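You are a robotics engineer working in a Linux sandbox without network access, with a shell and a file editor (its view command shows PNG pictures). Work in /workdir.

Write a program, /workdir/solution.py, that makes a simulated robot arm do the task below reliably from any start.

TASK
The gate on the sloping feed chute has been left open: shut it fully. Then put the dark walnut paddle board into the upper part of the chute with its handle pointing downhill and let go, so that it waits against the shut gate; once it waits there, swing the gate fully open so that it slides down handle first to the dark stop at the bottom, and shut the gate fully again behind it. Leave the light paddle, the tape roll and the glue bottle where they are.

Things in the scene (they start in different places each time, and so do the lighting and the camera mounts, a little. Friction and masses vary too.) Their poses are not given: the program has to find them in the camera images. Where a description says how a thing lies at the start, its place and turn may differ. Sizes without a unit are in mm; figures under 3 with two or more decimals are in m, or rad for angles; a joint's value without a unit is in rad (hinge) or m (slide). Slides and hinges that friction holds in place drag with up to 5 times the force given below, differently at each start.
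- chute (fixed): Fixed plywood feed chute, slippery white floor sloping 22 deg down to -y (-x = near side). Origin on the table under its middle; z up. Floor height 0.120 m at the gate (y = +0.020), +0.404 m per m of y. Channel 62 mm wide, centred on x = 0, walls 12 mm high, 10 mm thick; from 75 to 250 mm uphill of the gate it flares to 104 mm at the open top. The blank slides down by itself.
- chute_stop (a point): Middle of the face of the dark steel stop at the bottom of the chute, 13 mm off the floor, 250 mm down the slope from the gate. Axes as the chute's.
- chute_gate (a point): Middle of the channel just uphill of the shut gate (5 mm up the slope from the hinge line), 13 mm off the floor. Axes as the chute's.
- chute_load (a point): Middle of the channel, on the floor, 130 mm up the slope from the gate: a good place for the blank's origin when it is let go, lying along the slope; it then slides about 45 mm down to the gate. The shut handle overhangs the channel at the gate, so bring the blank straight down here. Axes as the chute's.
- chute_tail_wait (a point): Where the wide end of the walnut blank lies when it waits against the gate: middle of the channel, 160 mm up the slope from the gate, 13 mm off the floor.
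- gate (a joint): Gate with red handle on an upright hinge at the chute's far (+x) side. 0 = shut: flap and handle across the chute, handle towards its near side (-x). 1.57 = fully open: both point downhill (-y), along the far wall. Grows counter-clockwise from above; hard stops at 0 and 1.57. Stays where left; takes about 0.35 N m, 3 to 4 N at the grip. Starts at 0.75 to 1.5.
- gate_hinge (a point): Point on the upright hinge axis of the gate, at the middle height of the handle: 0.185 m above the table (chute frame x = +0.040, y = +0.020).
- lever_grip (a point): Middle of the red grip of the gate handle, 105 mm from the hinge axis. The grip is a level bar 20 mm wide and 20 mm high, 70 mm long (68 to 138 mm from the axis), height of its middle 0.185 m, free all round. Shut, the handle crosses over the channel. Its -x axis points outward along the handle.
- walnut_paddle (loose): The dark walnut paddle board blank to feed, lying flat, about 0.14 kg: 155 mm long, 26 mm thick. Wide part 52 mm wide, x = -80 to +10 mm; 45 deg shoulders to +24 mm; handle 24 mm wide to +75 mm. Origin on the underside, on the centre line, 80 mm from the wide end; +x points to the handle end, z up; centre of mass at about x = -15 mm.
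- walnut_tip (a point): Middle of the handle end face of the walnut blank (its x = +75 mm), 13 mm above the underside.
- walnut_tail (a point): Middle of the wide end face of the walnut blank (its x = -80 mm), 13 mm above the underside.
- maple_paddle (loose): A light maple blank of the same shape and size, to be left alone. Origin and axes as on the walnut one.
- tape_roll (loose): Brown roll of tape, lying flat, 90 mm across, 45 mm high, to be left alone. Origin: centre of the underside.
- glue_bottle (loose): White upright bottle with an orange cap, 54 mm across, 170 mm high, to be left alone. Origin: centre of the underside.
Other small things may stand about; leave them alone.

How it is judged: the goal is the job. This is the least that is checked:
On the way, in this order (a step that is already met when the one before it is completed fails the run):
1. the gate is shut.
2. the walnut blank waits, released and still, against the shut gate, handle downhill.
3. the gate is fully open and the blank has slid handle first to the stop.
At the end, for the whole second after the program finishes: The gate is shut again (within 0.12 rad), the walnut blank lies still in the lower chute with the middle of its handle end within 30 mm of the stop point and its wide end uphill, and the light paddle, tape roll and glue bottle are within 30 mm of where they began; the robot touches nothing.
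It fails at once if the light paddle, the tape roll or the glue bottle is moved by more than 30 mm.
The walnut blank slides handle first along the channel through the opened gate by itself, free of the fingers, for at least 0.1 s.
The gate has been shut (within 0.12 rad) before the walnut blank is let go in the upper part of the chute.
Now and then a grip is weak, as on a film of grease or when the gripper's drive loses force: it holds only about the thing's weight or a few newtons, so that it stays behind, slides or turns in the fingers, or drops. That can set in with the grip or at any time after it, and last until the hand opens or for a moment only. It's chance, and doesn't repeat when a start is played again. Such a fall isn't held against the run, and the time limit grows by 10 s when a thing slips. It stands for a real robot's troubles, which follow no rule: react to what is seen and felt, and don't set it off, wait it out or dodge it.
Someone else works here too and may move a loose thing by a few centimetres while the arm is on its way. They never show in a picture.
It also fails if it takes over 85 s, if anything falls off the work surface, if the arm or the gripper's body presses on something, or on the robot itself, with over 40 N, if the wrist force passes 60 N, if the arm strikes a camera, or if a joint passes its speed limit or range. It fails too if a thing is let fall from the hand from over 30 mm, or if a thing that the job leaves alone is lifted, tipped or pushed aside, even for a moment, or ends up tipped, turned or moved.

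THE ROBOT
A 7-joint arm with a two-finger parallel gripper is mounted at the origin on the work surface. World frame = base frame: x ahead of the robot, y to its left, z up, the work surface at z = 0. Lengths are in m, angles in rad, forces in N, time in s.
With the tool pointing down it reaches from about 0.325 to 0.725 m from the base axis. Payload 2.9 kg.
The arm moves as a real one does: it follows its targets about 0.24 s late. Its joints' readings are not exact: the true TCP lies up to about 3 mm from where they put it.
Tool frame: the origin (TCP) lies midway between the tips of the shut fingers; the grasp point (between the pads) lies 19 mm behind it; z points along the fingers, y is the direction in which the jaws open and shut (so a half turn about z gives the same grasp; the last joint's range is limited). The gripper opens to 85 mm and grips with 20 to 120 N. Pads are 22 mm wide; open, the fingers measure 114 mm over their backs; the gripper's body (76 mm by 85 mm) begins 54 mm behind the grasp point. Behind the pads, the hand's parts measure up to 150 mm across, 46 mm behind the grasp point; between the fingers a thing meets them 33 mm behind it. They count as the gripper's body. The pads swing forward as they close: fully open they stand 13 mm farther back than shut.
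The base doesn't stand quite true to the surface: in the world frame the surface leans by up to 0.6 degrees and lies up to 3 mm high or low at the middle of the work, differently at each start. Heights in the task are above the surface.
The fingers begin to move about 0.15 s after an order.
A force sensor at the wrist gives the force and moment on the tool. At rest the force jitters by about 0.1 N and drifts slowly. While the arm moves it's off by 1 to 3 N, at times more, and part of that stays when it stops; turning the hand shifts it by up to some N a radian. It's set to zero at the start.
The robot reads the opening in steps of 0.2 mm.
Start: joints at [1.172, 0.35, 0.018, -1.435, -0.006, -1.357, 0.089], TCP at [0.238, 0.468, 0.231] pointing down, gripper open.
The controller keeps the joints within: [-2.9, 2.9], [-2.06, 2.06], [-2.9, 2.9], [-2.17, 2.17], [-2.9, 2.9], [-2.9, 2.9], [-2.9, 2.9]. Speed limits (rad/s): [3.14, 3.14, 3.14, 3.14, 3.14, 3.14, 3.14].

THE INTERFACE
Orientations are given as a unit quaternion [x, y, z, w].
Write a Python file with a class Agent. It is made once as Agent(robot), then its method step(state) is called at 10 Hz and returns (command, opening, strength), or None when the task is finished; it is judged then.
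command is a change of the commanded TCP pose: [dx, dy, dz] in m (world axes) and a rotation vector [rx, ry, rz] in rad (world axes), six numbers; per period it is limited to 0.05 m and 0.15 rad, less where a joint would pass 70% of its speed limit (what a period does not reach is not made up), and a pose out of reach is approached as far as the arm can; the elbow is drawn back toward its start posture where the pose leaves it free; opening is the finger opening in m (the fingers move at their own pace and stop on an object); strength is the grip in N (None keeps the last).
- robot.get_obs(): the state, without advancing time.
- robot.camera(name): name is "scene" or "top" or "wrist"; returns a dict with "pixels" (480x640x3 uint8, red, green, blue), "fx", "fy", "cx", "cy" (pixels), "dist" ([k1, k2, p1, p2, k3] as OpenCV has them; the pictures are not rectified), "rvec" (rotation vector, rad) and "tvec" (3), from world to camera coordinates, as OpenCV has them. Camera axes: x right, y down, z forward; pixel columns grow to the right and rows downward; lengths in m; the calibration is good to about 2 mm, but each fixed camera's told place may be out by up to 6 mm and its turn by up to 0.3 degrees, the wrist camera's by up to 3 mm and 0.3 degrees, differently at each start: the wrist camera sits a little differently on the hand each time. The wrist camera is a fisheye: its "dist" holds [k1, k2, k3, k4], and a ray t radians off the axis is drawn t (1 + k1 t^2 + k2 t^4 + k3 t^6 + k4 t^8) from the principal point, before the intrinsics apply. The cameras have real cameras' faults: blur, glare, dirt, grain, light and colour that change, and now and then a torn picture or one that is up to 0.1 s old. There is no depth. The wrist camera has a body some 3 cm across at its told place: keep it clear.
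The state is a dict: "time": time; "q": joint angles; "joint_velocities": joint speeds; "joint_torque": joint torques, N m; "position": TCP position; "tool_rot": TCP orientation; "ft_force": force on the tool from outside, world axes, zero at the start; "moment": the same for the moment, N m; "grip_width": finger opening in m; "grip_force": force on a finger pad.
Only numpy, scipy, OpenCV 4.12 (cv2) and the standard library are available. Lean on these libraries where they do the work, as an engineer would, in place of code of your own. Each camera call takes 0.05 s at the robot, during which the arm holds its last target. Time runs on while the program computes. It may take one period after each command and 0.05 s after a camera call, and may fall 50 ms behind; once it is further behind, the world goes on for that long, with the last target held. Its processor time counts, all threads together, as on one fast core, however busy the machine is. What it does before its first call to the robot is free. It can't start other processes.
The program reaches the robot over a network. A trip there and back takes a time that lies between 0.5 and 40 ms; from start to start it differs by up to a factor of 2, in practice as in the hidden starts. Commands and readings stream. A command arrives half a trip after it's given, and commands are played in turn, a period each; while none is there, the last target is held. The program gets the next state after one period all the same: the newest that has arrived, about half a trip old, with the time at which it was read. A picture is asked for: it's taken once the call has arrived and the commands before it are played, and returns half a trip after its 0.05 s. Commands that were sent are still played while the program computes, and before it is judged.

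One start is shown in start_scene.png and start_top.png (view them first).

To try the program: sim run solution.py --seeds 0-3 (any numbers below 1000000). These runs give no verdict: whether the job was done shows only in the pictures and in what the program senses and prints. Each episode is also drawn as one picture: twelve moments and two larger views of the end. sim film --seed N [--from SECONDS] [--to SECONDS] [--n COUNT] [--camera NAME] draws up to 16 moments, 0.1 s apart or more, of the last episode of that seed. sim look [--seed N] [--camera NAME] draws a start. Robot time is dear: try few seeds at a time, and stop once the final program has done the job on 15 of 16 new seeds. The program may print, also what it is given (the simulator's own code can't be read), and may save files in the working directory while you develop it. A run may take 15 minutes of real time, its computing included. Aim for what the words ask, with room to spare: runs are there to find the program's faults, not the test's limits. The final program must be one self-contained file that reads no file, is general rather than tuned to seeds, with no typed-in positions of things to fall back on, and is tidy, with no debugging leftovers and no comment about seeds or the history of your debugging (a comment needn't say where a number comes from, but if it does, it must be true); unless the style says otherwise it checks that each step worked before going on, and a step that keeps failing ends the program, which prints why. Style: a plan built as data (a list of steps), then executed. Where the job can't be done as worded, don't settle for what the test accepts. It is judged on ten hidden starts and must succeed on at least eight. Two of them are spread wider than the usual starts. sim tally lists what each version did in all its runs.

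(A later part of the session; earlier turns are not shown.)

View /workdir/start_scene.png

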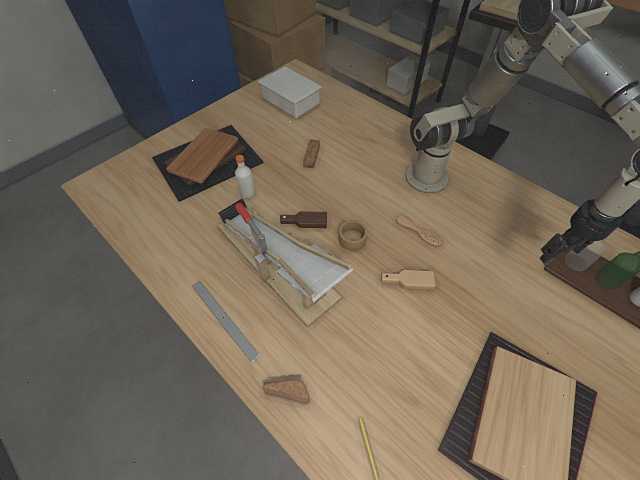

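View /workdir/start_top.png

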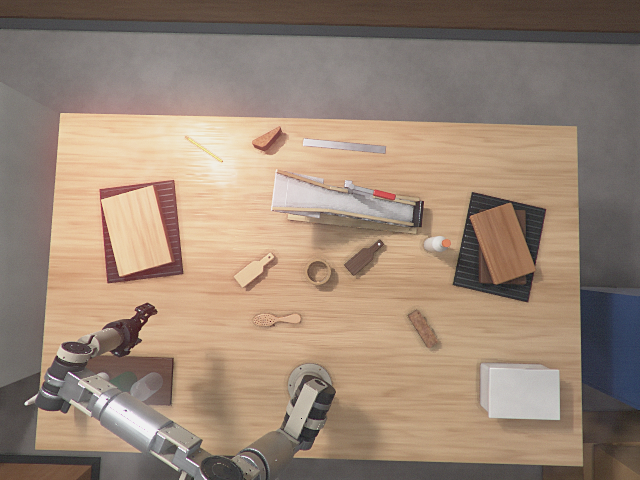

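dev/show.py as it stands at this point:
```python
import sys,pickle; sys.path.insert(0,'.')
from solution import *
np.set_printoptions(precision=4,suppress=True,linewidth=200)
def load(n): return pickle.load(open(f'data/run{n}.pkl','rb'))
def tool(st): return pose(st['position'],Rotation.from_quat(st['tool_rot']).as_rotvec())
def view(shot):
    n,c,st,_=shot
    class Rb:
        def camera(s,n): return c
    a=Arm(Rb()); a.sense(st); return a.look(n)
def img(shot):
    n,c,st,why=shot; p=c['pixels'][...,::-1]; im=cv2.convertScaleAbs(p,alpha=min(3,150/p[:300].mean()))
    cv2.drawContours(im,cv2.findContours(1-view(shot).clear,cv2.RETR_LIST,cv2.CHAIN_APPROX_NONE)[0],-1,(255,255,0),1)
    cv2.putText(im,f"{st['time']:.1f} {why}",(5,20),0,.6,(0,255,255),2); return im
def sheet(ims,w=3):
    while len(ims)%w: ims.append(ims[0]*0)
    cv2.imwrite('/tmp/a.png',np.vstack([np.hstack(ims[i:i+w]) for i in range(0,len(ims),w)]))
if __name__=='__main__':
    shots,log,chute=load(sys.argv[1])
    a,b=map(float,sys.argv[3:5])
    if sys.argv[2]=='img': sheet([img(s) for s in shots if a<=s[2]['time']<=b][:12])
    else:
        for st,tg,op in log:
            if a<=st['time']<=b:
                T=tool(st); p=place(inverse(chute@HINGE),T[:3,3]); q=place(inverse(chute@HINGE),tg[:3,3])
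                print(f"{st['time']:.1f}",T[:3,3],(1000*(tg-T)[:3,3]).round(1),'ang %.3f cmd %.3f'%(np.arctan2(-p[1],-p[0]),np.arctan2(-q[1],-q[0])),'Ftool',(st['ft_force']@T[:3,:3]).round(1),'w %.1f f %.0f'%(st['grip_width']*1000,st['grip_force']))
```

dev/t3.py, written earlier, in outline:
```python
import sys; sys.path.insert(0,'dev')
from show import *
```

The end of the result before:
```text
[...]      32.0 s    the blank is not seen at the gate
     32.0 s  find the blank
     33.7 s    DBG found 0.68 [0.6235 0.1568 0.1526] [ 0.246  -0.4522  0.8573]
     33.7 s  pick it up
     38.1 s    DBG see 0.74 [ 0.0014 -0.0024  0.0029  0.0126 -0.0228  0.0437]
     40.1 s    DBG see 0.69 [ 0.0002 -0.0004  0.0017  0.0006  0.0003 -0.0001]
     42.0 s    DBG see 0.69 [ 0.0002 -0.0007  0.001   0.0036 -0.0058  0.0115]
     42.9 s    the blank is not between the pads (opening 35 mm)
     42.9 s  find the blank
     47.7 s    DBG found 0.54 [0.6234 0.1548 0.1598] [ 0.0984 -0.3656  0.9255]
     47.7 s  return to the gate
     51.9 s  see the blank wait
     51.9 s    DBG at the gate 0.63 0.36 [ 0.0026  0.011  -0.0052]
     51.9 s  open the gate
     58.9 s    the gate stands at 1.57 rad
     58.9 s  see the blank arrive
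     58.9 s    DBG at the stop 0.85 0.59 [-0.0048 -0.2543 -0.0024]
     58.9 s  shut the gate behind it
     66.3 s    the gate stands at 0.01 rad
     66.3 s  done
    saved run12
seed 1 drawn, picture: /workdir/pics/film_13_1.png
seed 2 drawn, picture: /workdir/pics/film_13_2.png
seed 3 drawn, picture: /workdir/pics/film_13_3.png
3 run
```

```bash
cd /workdir; python3 dev/show.py 11 log 30.5 36; python3 dev/show.py 11 img 19 34; cp /tmp/a.png /tmp/b.png; python3 dev/show.py 12 log 24 27.5; python3 dev/show.py 12 img 23 52
```

View /tmp/b.png

View /tmp/a.png

```text
30.5 [0.5834 0.0468 0.2645] [-13.9 -30.1  -6.8] ang -0.435 cmd -0.125 Ftool [-0.3  0.5  0.2] w 61.9 f 0
30.6 [0.5796 0.0376 0.2632] [-12.6 -27.1  -6.5] ang -0.334 cmd -0.069 Ftool [-0.3  0.3 -0.5] w 61.9 f 0
30.7 [0.5761 0.0298 0.262 ] [-11.1 -24.   -6. ] ang -0.253 cmd -0.028 Ftool [-1.5  0.6  0. ] w 61.9 f 0
30.8 [0.573  0.0237 0.261 ] [ -9.2 -20.9  -5.5] ang -0.191 cmd -0.003 Ftool [-1.3  0.8 -1.2] w 61.9 f 0
30.9 [0.5704 0.0177 0.2602] [ -7.  -16.   -4.8] ang -0.134 cmd 0.005 Ftool [-1.   0.3 -0.8] w 61.9 f 0
31.0 [0.5683 0.0124 0.2595] [ -4.9 -10.7  -4.2] ang -0.085 cmd 0.005 Ftool [-1.   0.7 -0.2] w 61.9 f 0
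31.1 [0.5668 0.0079 0.2591] [-3.4 -6.2 -3.7] ang -0.046 cmd 0.005 Ftool [-0.4  0.   0.5] w 61.9 f 0
31.2 [0.5657 0.0051 0.2584] [-2.3 -3.4 -3. ] ang -0.021 cmd 0.005 Ftool [-0.7 -0.4 -0.3] w 56.2 f 0
31.3 [0.5646 0.0037 0.257 ] [-1.2 -2.  -1.7] ang -0.010 cmd 0.005 Ftool [-0.8  0.  -0.2] w 41.3 f 0
31.4 [0.5639 0.0032 0.2563] [-0.5 -1.5 -0.9] ang -0.007 cmd 0.005 Ftool [-0.9  0.  -0.3] w 36.1 f 0
31.5 [0.5636 0.0027 0.2562] [-0.2 -1.  -6. ] ang -0.003 cmd 0.005 Ftool [-0.9 -0.  -0.4] w 36.1 f 0
31.8 [0.5626 0.0039 0.2558] [  0.8  -2.1 -18.1] ang -0.015 cmd 0.005 Ftool [-0.9  0.  -0.2] w 36.1 f 0
31.9 [0.5633 0.004  0.2553] [  0.1  -2.2 -32.4] ang -0.015 cmd 0.005 Ftool [-0.9  0.1 -1.1] w 36.1 f 0
32.0 [0.5632 0.0042 0.2508] [  0.2  -2.3 -40.2] ang -0.016 cmd 0.004 Ftool [-1.1 -0.5 -0.8] w 36.1 f 0
32.1 [0.5631 0.0044 0.2403] [  0.2  -2.4 -35. ] ang -0.018 cmd 0.004 Ftool [-0.7 -0.   0.5] w 36.1 f 0
32.2 [0.563  0.0044 0.2279] [  0.4  -2.5 -24.2] ang -0.018 cmd 0.004 Ftool [-0.9  0.6  0. ] w 36.1 f 0
32.3 [0.5629 0.0045 0.2174] [  0.5  -2.5 -18. ] ang -0.019 cmd 0.004 Ftool [-1.4 -0.1 -0.1] w 36.1 f 0
32.4 [0.5629 0.0047 0.2105] [  0.5  -2.8 -17.2] ang -0.020 cmd 0.004 Ftool [-0.8 -0.4  0. ] w 36.1 f 0
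32.5 [0.563  0.0055 0.2055] [  0.3  -3.5 -19.1] ang -0.027 cmd 0.004 Ftool [-1.   0.1 -0.2] w 36.1 f 0
32.6 [0.5632 0.0071 0.2003] [  0.1  -5.1 -20.9] ang -0.040 cmd 0.004 Ftool [-0.8  0.3 -0.2] w 36.1 f 0
32.7 [0.5632 0.0082 0.1944] [  0.2  -6.2 -21.1] ang -0.050 cmd 0.004 Ftool [-0.8  0.  -0.1] w 36.1 f 0
32.8 [0.5634 0.0082 0.1919] [-0.  -6.2 -2.6] ang -0.050 cmd 0.004 Ftool [ -5.4  -3.1 -27.3] w 36.1 f 14
32.9 [0.5635 0.008  0.1913] [-0.1 -6.  14.1] ang -0.048 cmd 0.004 Ftool [-11.9  -6.6 -45.1] w 36.1 f 22
33.0 [0.5635 0.008  0.1913] [-0.1 -6.1 19.2] ang -0.048 cmd 0.004 Ftool [-11.4  -5.7 -43.5] w 36.1 f 22
33.1 [0.5632 0.0083 0.1922] [ 0.2 -6.4 31.2] ang -0.051 cmd 0.004 Ftool [ -2.2  -0.8 -13.4] w 36.1 f 7
33.2 [0.5609 0.0087 0.1942] [ 2.5 -6.7 20.2] ang -0.056 cmd 0.004 Ftool [-1.5 -0.6  0.7] w 36.1 f 0
33.3 [0.5607 0.0071 0.202 ] [ 2.7 -5.2  3.3] ang -0.043 cmd 0.004 Ftool [ 0.2  0.3 -0.8] w 36.1 f 0
33.4 [0.5619 0.0061 0.2086] [ 1.4 -4.1  2. ] ang -0.033 cmd 0.004 Ftool [-1.   0.  -0.6] w 36.1 f 0
33.5 [0.5617 0.0053 0.2089] [ 1.7 -3.4 14.5] ang -0.027 cmd 0.004 Ftool [-0.7 -0.1  0.2] w 36.1 f 0
33.6 [0.5619 0.0048 0.209 ] [ 1.5 -2.9 31.2] ang -0.022 cmd 0.003 Ftool [-1.2 -0.2  0.1] w 36.1 f 0
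33.7 [0.5625 0.0048 0.2124] [ 0.9 -2.8 44.5] ang -0.021 cmd 0.003 Ftool [-0.7 -0.6  0.3] w 36.1 f 0
33.8 [0.5628 0.0046 0.2228] [ 0.5 -2.6 47. ] ang -0.019 cmd 0.003 Ftool [-0.2  0.2  1. ] w 36.1 f 0
33.9 [0.5633 0.0045 0.2365] [ 0.1 -2.5 38.5] ang -0.018 cmd 0.003 Ftool [-0.7 -0.3 -0.4] w 36.1 f 0
34.0 [0.5635 0.0041 0.2505] [-0.1 -2.2 19.5] ang -0.015 cmd 0.003 Ftool [-0.6  0.5 -0.2] w 36.1 f 0
34.1 [0.5635 0.004  0.2616] [-0.1 -2.2 -1.1] ang -0.015 cmd 0.004 Ftool [-0.8  0.7 -0.6] w 36.1 f 0
34.2 [0.5633 0.0047 0.2667] [  0.1  -2.8 -11.3] ang -0.020 cmd 0.004 Ftool [-0.9  0.1 -0.5] w 36.1 f 0
34.3 [0.563  0.005  0.2667] [  0.4  -3.1 -11.3] ang -0.023 cmd 0.004 Ftool [-1.  -0.1 -0. ] w 36.1 f 0
34.4 [0.5641 0.0048 0.2652] [-0.7 -3.  -9.9] ang -0.021 cmd 0.004 Ftool [-0.9  0.5 -0.5] w 36.1 f 0
34.5 [0.5636 0.0047 0.2621] [-0.2 -2.8 -6.8] ang -0.020 cmd 0.004 Ftool [-1.   0.2 -0.1] w 36.1 f 0
34.6 [0.5632 0.0046 0.2603] [ 0.2 -2.7 -4.9] ang -0.020 cmd 0.004 Ftool [-1.   0.1 -0.4] w 36.1 f 0
34.7 [0.563  0.0045 0.2586] [ 0.4 -2.6 -3.2] ang -0.019 cmd 0.004 Ftool [-1.1  0.2 -0.2] w 36.1 f 0
34.8 [0.5629 0.0044 0.2571] [ 0.5 -2.6 -6.9] ang -0.019 cmd 0.005 Ftool [-1.1  0.4 -0.1] w 36.1 f 0
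34.9 [0.5629 0.0044 0.2558] [  0.5  -2.6 -18. ] ang -0.018 cmd 0.005 Ftool [-0.8  0.2 -0.4] w 36.1 f 0
35.0 [0.563  0.0043 0.2537] [  0.5  -2.7 -30.7] ang -0.018 cmd 0.007 Ftool [-1.3  0.6 -0.7] w 36.1 f 0
35.1 [0.5631 0.0043 0.2478] [  0.4  -2.8 -37.3] ang -0.017 cmd 0.007 Ftool [-0.7  0.6 -1. ] w 36.1 f 0
35.2 [0.5631 0.0043 0.238 ] [  0.4  -2.8 -32.6] ang -0.017 cmd 0.008 Ftool [-1.4  0.6 -0.4] w 36.1 f 0
35.3 [0.563  0.0043 0.2265] [  0.5  -2.7 -22.7] ang -0.017 cmd 0.008 Ftool [0.  0.6 0.4] w 36.1 f 0
35.4 [0.5629 0.0042 0.2166] [  0.6  -2.7 -17.2] ang -0.016 cmd 0.008 Ftool [ 0.  -1.  -0.1] w 36.1 f 0
35.5 [0.5629 0.0041 0.2101] [  0.6  -2.6 -16.8] ang -0.015 cmd 0.008 Ftool [-0.4  0.5 -0.5] w 36.1 f 0
35.6 [0.563  0.0041 0.2053] [  0.5  -2.5 -18.9] ang -0.015 cmd 0.008 Ftool [-0.9  0.4 -0.4] w 36.1 f 0
35.7 [0.563  0.0041 0.2002] [  0.4  -2.5 -20.8] ang -0.015 cmd 0.008 Ftool [-0.9  0.1 -0.8] w 36.1 f 0
35.8 [0.563  0.0041 0.1944] [  0.4  -2.5 -21.1] ang -0.015 cmd 0.008 Ftool [-0.6  0.2 -0.4] w 36.1 f 0
35.9 [0.563  0.0041 0.188 ] [  0.5  -2.5 -19. ] ang -0.015 cmd 0.008 Ftool [-1.2 -0.1 -0.9] w 36.1 f 0
24.1 [0.6231 0.2035 0.2192] [-0.2  1.7 -8.5] ang -1.272 cmd -1.276 Ftool [-0.2 -0.1  1. ] w 50.2 f 78
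24.2 [0.6231 0.2039 0.2186] [ -0.2   1.3 -14.7] ang -1.273 cmd -1.276 Ftool [-0.  -0.1  0.6] w 50.2 f 78
24.3 [0.6229 0.2042 0.216 ] [ -0.    1.1 -17.8] ang -1.273 cmd -1.276 Ftool [0.  0.1 1.3] w 50.2 f 78
24.4 [0.6228 0.2044 0.2116] [  0.1   0.9 -15.9] ang -1.273 cmd -1.276 Ftool [-0.5 -0.6  0.4] w 50.2 f 78
24.5 [0.6227 0.2044 0.2063] [  0.2   0.8 -10.5] ang -1.272 cmd -1.276 Ftool [-0.3 -0.2  0.9] w 50.2 f 78
24.6 [0.6227 0.2045 0.2017] [ 0.2  0.8 -5.9] ang -1.272 cmd -1.276 Ftool [-0.5  0.   1. ] w 50.2 f 78
24.7 [0.6227 0.2045 0.1988] [ 0.2  0.8 -3. ] ang -1.272 cmd -1.276 Ftool [-0.6 -0.1  1. ] w 50.2 f 78
24.8 [0.6227 0.2045 0.1974] [ 0.2  0.8 -2.6] ang -1.272 cmd -1.276 Ftool [-0.4  0.   1.2] w 50.2 f 78
24.9 [0.6227 0.2045 0.1967] [ 0.2  0.8 -2.9] ang -1.272 cmd -1.275 Ftool [-0.3  0.   1. ] w 50.2 f 78
25.0 [0.6228 0.2045 0.1961] [ 0.1  0.8 -3.3] ang -1.272 cmd -1.275 Ftool [-0.1  0.2  0.9] w 50.2 f 78
25.1 [0.6228 0.2045 0.1953] [ 0.2  0.8 -3.5] ang -1.272 cmd -1.275 Ftool [-0.1  0.   1.2] w 50.2 f 78
25.2 [0.6227 0.2045 0.1944] [ 0.2  0.8 -3.6] ang -1.272 cmd -1.275 Ftool [-0.1  0.1  1.2] w 50.2 f 78
25.3 [0.6227 0.2045 0.1935] [ 0.2  0.8 -3.7] ang -1.272 cmd -1.275 Ftool [-0.3  0.   0.7] w 50.2 f 78
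25.4 [0.6227 0.2045 0.1925] [ 0.2  0.8 -3.7] ang -1.272 cmd -1.275 Ftool [-0.1 -0.1  0.9] w 50.2 f 78
25.5 [0.6227 0.2045 0.1915] [ 0.2  0.8 -3.7] ang -1.272 cmd -1.275 Ftool [-0.4  0.1  1. ] w 50.2 f 78
25.6 [0.6227 0.2045 0.1905] [ 0.2  0.8 -3.7] ang -1.272 cmd -1.275 Ftool [-0.5  0.1  0.9] w 50.2 f 78
25.7 [0.6227 0.2045 0.1895] [ 0.2  0.8 -3.7] ang -1.272 cmd -1.275 Ftool [-0.2 -0.2  1. ] w 50.2 f 78
25.8 [0.6227 0.2045 0.1885] [ 0.2  0.8 -3.7] ang -1.272 cmd -1.275 Ftool [-0.3  0.   0.8] w 50.2 f 78
25.9 [0.6227 0.2045 0.1875] [ 0.2  0.8 -3.7] ang -1.272 cmd -1.275 Ftool [-0.5  0.   0.9] w 50.2 f 78
26.0 [0.6227 0.2045 0.1865] [ 0.2  0.8 -3.7] ang -1.272 cmd -1.275 Ftool [-0.4 -0.1  1.1] w 50.2 f 78
26.1 [0.6227 0.2045 0.1855] [ 0.2  0.8 -3.7] ang -1.272 cmd -1.275 Ftool [0.1 0.1 1.1] w 50.2 f 78
26.2 [0.6227 0.2045 0.1845] [ 0.2  0.8 -3.7] ang -1.272 cmd -1.275 Ftool [-0.1 -0.   1. ] w 50.2 f 78
26.3 [0.6227 0.2045 0.1835] [ 0.2  0.8 -3.7] ang -1.272 cmd -1.275 Ftool [-0.4  0.2  1. ] w 50.2 f 78
26.4 [0.6229 0.2043 0.1827] [ 0.  1. -3.] ang -1.272 cmd -1.275 Ftool [ 0.   0.  -0.6] w 50.2 f 78
26.5 [0.6232 0.2038 0.1821] [-0.3  1.4 -2.3] ang -1.273 cmd -1.275 Ftool [ 0.4 -0.2 -1.9] w 50.2 f 78
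26.6 [0.6235 0.2027 0.1812] [-0.6  2.5 -1.4] ang -1.272 cmd -1.275 Ftool [ 0.3 -0.   0.1] w 54.9 f 0
26.7 [0.6236 0.2016 0.1803] [-0.7  3.7 -0.5] ang -1.269 cmd -1.275 Ftool [-0.1 -0.2 -0.1] w 61.9 f 0
26.8 [0.6233 0.2024 0.1801] [-0.2  1.3  3.6] ang -1.270 cmd -1.272 Ftool [ 0.3  0.1 -0. ] w 61.9 f 0
26.9 [0.6229 0.2038 0.18  ] [ 0.7 -3.9 12.7] ang -1.271 cmd -1.264 Ftool [0.1 0.  0.4] w 61.9 f 0
27.0 [0.6226 0.2048 0.18  ] [ 1.6 -9.4 23.7] ang -1.271 cmd -1.253 Ftool [-0.1  0.1  0.1] w 61.9 f 0
27.1 [0.6202 0.2048 0.1806] [  4.4 -13.2  32.3] ang -1.256 cmd -1.244 Ftool [-0.4 -0.7  0.9] w 61.9 f 0
27.2 [0.6201 0.2048 0.186 ] [  4.7 -14.7  30.8] ang -1.255 cmd -1.240 Ftool [0.1 0.1 1.2] w 61.9 f 0
27.3 [0.621  0.2028 0.1955] [  3.8 -12.7  27.3] ang -1.255 cmd -1.240 Ftool [ 0.6 -0.2  0.6] w 61.9 f 0
27.4 [0.6233 0.1948 0.2048] [ 1.5 -4.7 32.5] ang -1.245 cmd -1.240 Ftool [-2.6 -0.6  0.1] w 61.9 f 0
```

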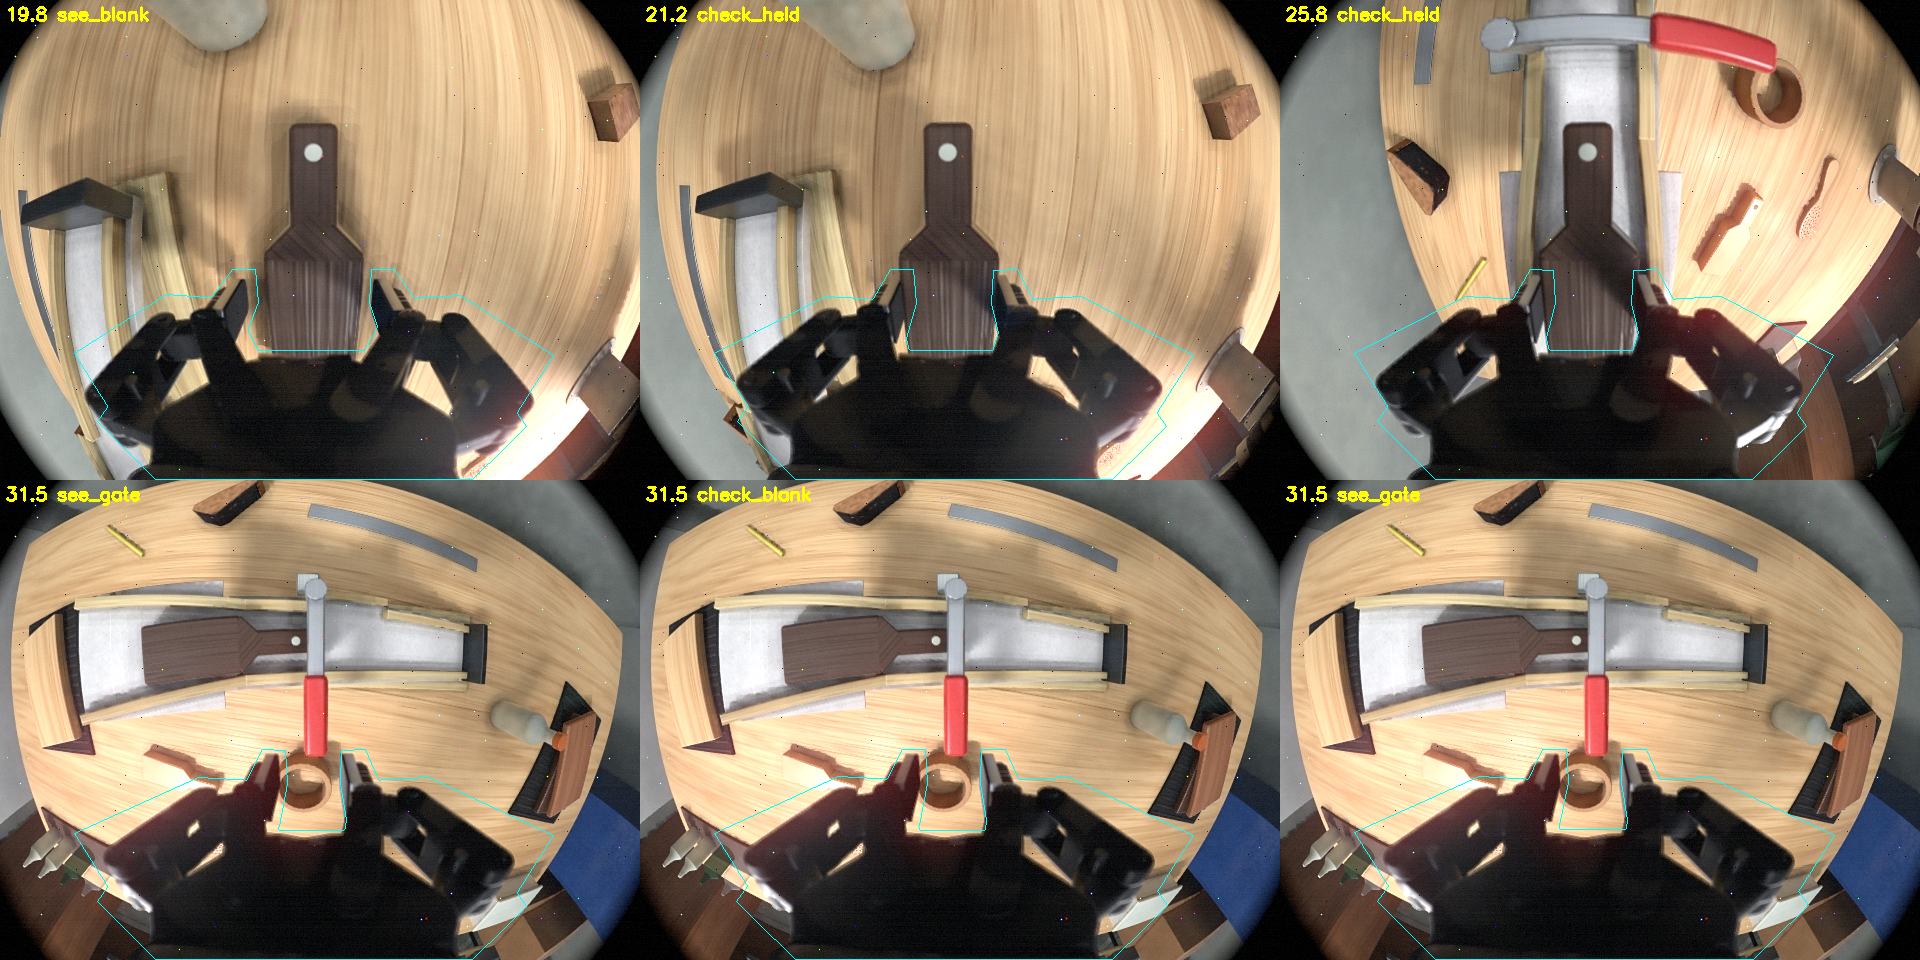

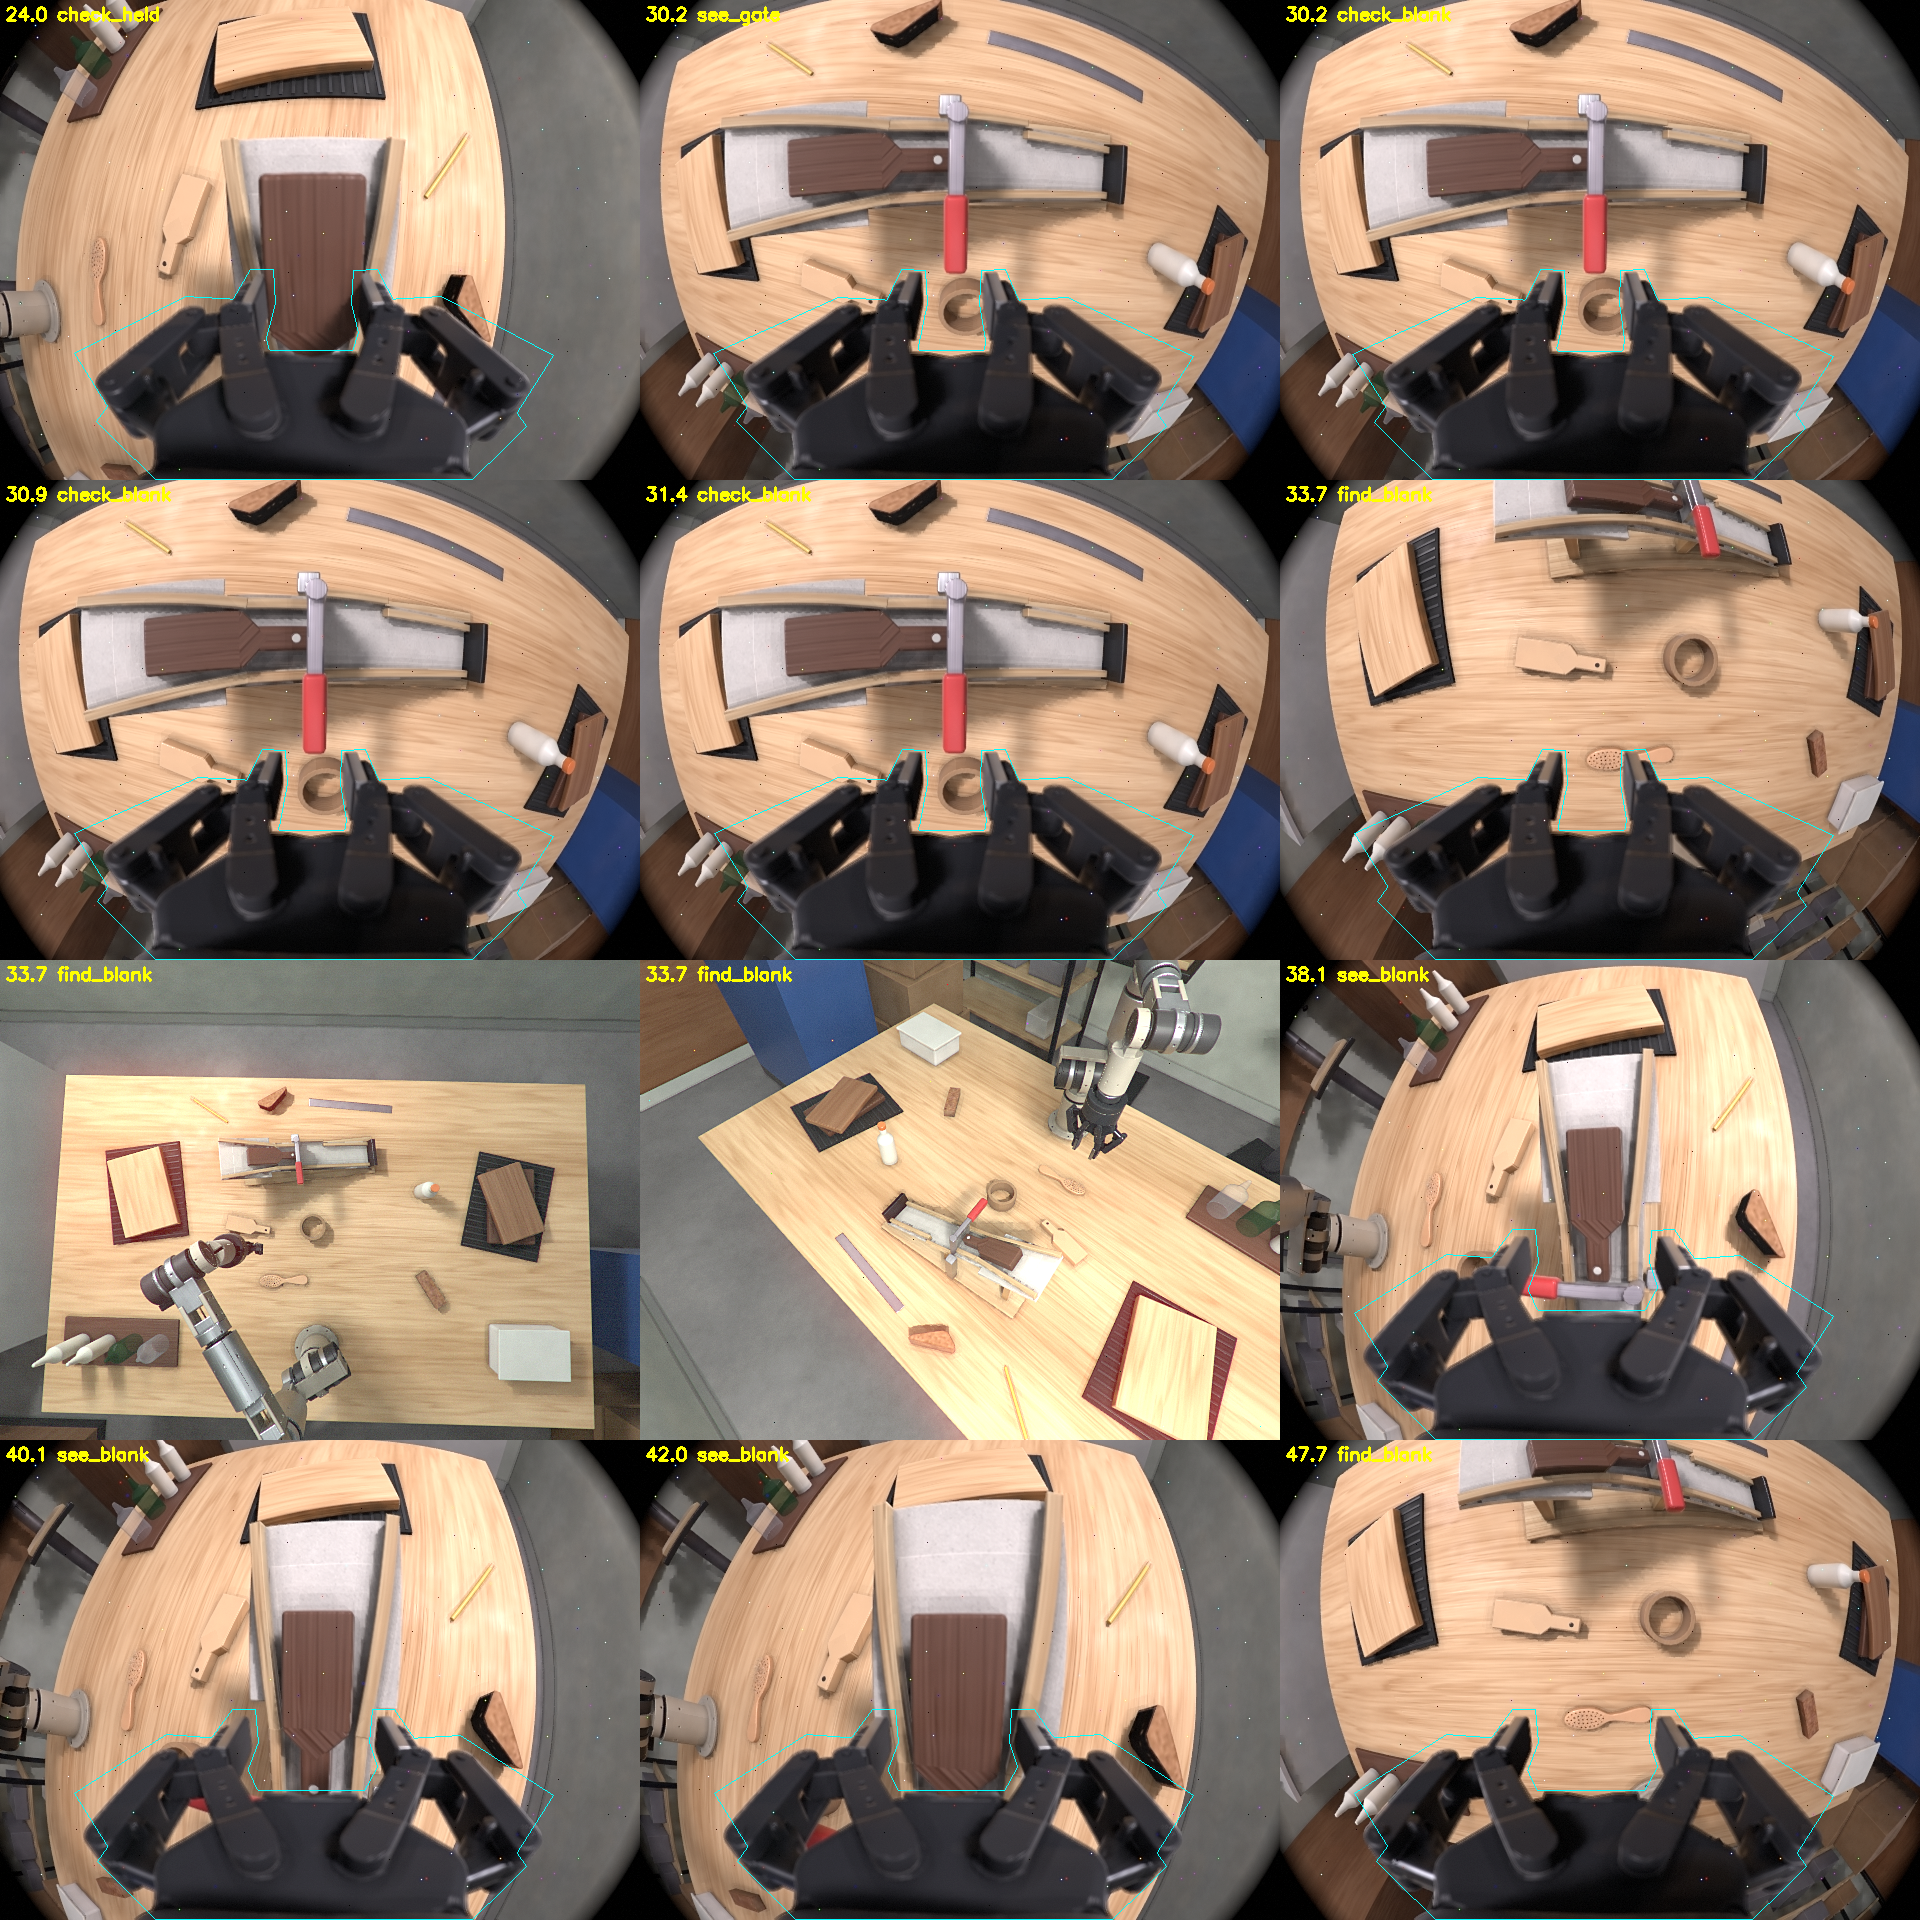

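```bash
cd /workdir; python3 dev/show.py 12 log 41.5 44; cat > dev/t6.py <<'E'
import sys,time; sys.path.insert(0,'dev')
from t3 import *
for n in (9,10,11,12):
    shots,log,chute=load(n)
    for s in shots:
        if s[3]!='check_blank': continue
        v=view(s); a,_=find_gate([v],chute)
        v.hide(place(gate_frame(chute,a),lattice((-0.142,0.014),(-0.013,0.013),(-0.011,0.011))))
        out=[]
        for k in (0,1,2,3):
          D=v.layers[DARK].copy(); v.layers[DARK]=D+k*v.layers[RED]
          for st in (0.005,-0.25):
            expected = chute @ SLOPE @ shift(y=st + BLANK_TIP) @ turn(z=-np.pi / 2)
            fit = best_fit(fit_edges([v], BLANK_EDGES, expected @ shift(y=aside) @ turn(z=skew), LYING) for aside, skew in ((0, 0), (0, 0.12), (0, -0.12), (0.01, 0), (-0.01, 0)))
            out.append('%.2f/%.2f/%4.0f'%(fit.support,walnut_likeness(v,fit.frame),1000*place(inverse(chute @ SLOPE) @ fit.frame, (BLANK_TIP, 0, 0))[1]))
          v.layers[DARK]=D; out.append('|')
        print(n,round(s[2]['time']),*out)
E
python3 dev/t6.py
```

```text
41.6 [0.6258 0.1629 0.1753] [-0.3  0.4 -3.9] ang -1.125 cmd -1.125 Ftool [ 0.4  0.2 -0.2] w 72.0 f 0
41.7 [0.6248 0.1656 0.1734] [ 0.7 -2.2 -2.1] ang -1.131 cmd -1.125 Ftool [-0.3 -0.7  0.3] w 72.0 f 0
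41.8 [0.6247 0.1655 0.1726] [ 0.8 -2.1 -1.2] ang -1.130 cmd -1.125 Ftool [-0.4  0.1 -0.1] w 72.0 f 0
41.9 [0.625  0.164  0.1721] [ 0.5 -0.6 -0.7] ang -1.124 cmd -1.125 Ftool [-0.2 -0.3 -0.4] w 72.0 f 0
42.0 [0.6252 0.1631 0.1718] [ 0.3  0.3 -0.4] ang -1.121 cmd -1.125 Ftool [ 0.  -0.1 -0.3] w 72.0 f 0
42.1 [0.6252 0.1629 0.1718] [ 0.2  0.5 -0.4] ang -1.120 cmd -1.125 Ftool [-0.  -0.1 -0. ] w 72.0 f 0
42.2 [0.6253 0.1626 0.1717] [ 0.2  0.7 -0.3] ang -1.120 cmd -1.125 Ftool [-0.1 -0.2 -0. ] w 67.3 f 0
42.3 [0.6254 0.1625 0.1718] [ 0.1  0.9 -0.4] ang -1.119 cmd -1.125 Ftool [ 0.6  0.9 -3.6] w 52.8 f 5
42.4 [0.6257 0.1619 0.1726] [-0.3  1.4 -1.2] ang -1.120 cmd -1.125 Ftool [1.5 0.1 1. ] w 49.5 f 72
42.5 [0.6261 0.1615 0.1734] [-0.6  1.8  4.3] ang -1.120 cmd -1.125 Ftool [ 3.  -1.8 -8.2] w 49.5 f 65
42.6 [0.6264 0.1587 0.1726] [-1.   4.6 18.8] ang -1.107 cmd -1.126 Ftool [ 0.7 -1.4 -1. ] w 52.3 f 6
42.7 [0.6261 0.1594 0.1728] [-0.7  4.  32.3] ang -1.109 cmd -1.126 Ftool [-0.1  1.1 -1.1] w 52.5 f 4
42.8 [0.6244 0.1595 0.176 ] [ 1.1  3.8 35.4] ang -1.094 cmd -1.126 Ftool [-0.8  1.   0.9] w 50.0 f 0
42.9 [0.6266 0.1602 0.187 ] [-1.2  3.1 24.4] ang -1.118 cmd -1.126 Ftool [ 1.4  4.7 -1.3] w 34.6 f 3
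43.0 [0.6284 0.1605 0.1989] [-2.9  2.8 12.5] ang -1.136 cmd -1.126 Ftool [ 0.9  5.7 -4.4] w 18.6 f 4
43.1 [0.6281 0.1604 0.2063] [-2.7  2.9  5.1] ang -1.133 cmd -1.126 Ftool [ 1.4  5.  -5.6] w 7.6 f 4
43.2 [0.6276 0.1604 0.2096] [-2.1  3.   1.8] ang -1.129 cmd -1.126 Ftool [ 0.9  4.2 -5.6] w 3.0 f 4
43.3 [0.6261 0.1601 0.211 ] [-0.7  3.2  0.4] ang -1.114 cmd -1.126 Ftool [-0.3 -1.8 -0. ] w 0.0 f 0
43.4 [0.625  0.1613 0.2113] [0.4 2.  0.1] ang -1.112 cmd -1.126 Ftool [ 0.1 -0.3 -0.9] w 0.0 f 0
43.5 [0.6245 0.1625 0.2113] [0.9 0.9 0.1] ang -1.114 cmd -1.126 Ftool [0.2 0.2 0.1] w 0.0 f 0
43.6 [0.6245 0.1635 0.2115] [ 0.9 -0.1 -0.2] ang -1.119 cmd -1.126 Ftool [-0.1  0.1 -0.1] w 4.6 f 0
43.7 [0.6246 0.1642 0.2118] [ 0.8 -0.8 -0.4] ang -1.124 cmd -1.126 Ftool [ 0.1 -0.2 -0.1] w 19.5 f 0
43.8 [0.6246 0.1647 0.212 ] [ 0.8 -1.3 -0.6] ang -1.127 cmd -1.126 Ftool [-0.  -0.2  0. ] w 34.6 f 0
43.9 [0.6246 0.1649 0.2121] [ 0.8 -1.6 -0.7] ang -1.128 cmd -1.126 Ftool [ 0.  -0.1  0. ] w 49.5 f 0
9 31 0.91/0.68/  12 0.40/0.05/-280 | 0.94/0.96/  12 0.37/0.05/-277 | 0.97/0.96/  12 0.30/0.00/-233 | 0.99/0.99/  12 0.30/0.00/-233 |
9 40 0.19/0.48/  19 0.75/0.61/-256 | 0.18/0.00/  -5 0.79/0.67/-256 | 0.19/0.00/  14 0.79/0.68/-256 | 0.20/0.00/  -4 0.83/0.79/-256 |
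10 31 0.71/0.50/  13 0.34/0.00/-253 | 0.88/0.46/  13 0.32/0.00/-253 | 0.95/0.44/  13 0.28/0.00/-253 | 0.97/0.54/  13 0.25/0.00/-263 |
10 38 0.21/0.08/  12 0.75/0.69/-254 | 0.22/0.13/  16 0.77/0.74/-254 | 0.23/0.11/  19 0.77/0.74/-254 | 0.25/0.06/  19 0.77/1.00/-254 |
11 32 0.75/0.61/  14 0.28/0.02/-228 | 0.76/0.92/  14 0.30/0.00/-231 | 0.79/0.94/  14 0.31/0.00/-232 | 0.82/0.94/  14 0.32/0.00/-224 |
11 42 0.19/0.06/  11 0.81/0.80/-257 | 0.22/0.07/   6 0.81/0.80/-257 | 0.22/0.08/   6 0.81/0.80/-257 | 0.23/0.14/   6 0.81/0.80/-257 |
12 30 0.54/0.37/   9 0.28/0.04/-263 | 0.69/0.47/   9 0.26/0.06/-262 | 0.84/0.88/  10 0.27/0.04/-264 | 0.92/1.00/  10 0.31/0.04/-236 |
12 31 0.57/0.36/   9 0.29/0.06/-264 | 0.69/0.49/   9 0.29/0.06/-264 | 0.83/0.76/  10 0.27/0.02/-264 | 0.91/1.00/  10 0.32/0.01/-234 |
12 31 0.58/0.36/   9 0.28/0.08/-258 | 0.68/0.49/   9 0.28/0.07/-262 | 0.82/0.82/  10 0.28/0.03/-263 | 0.90/1.00/  10 0.29/0.02/-261 |
12 52 0.75/0.38/  10 0.29/0.06/-262 | 0.83/0.61/  11 0.28/0.02/-261 | 0.92/0.94/  11 0.28/0.03/-262 | 0.98/0.96/  11 0.30/0.02/-261 |
12 59 0.20/0.00/ -10 0.84/0.53/-253 | 0.18/0.00/ -12 0.79/0.66/-254 | 0.19/0.03/   6 0.79/0.59/-254 | 0.19/0.02/  11 0.85/0.60/-254 |
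```

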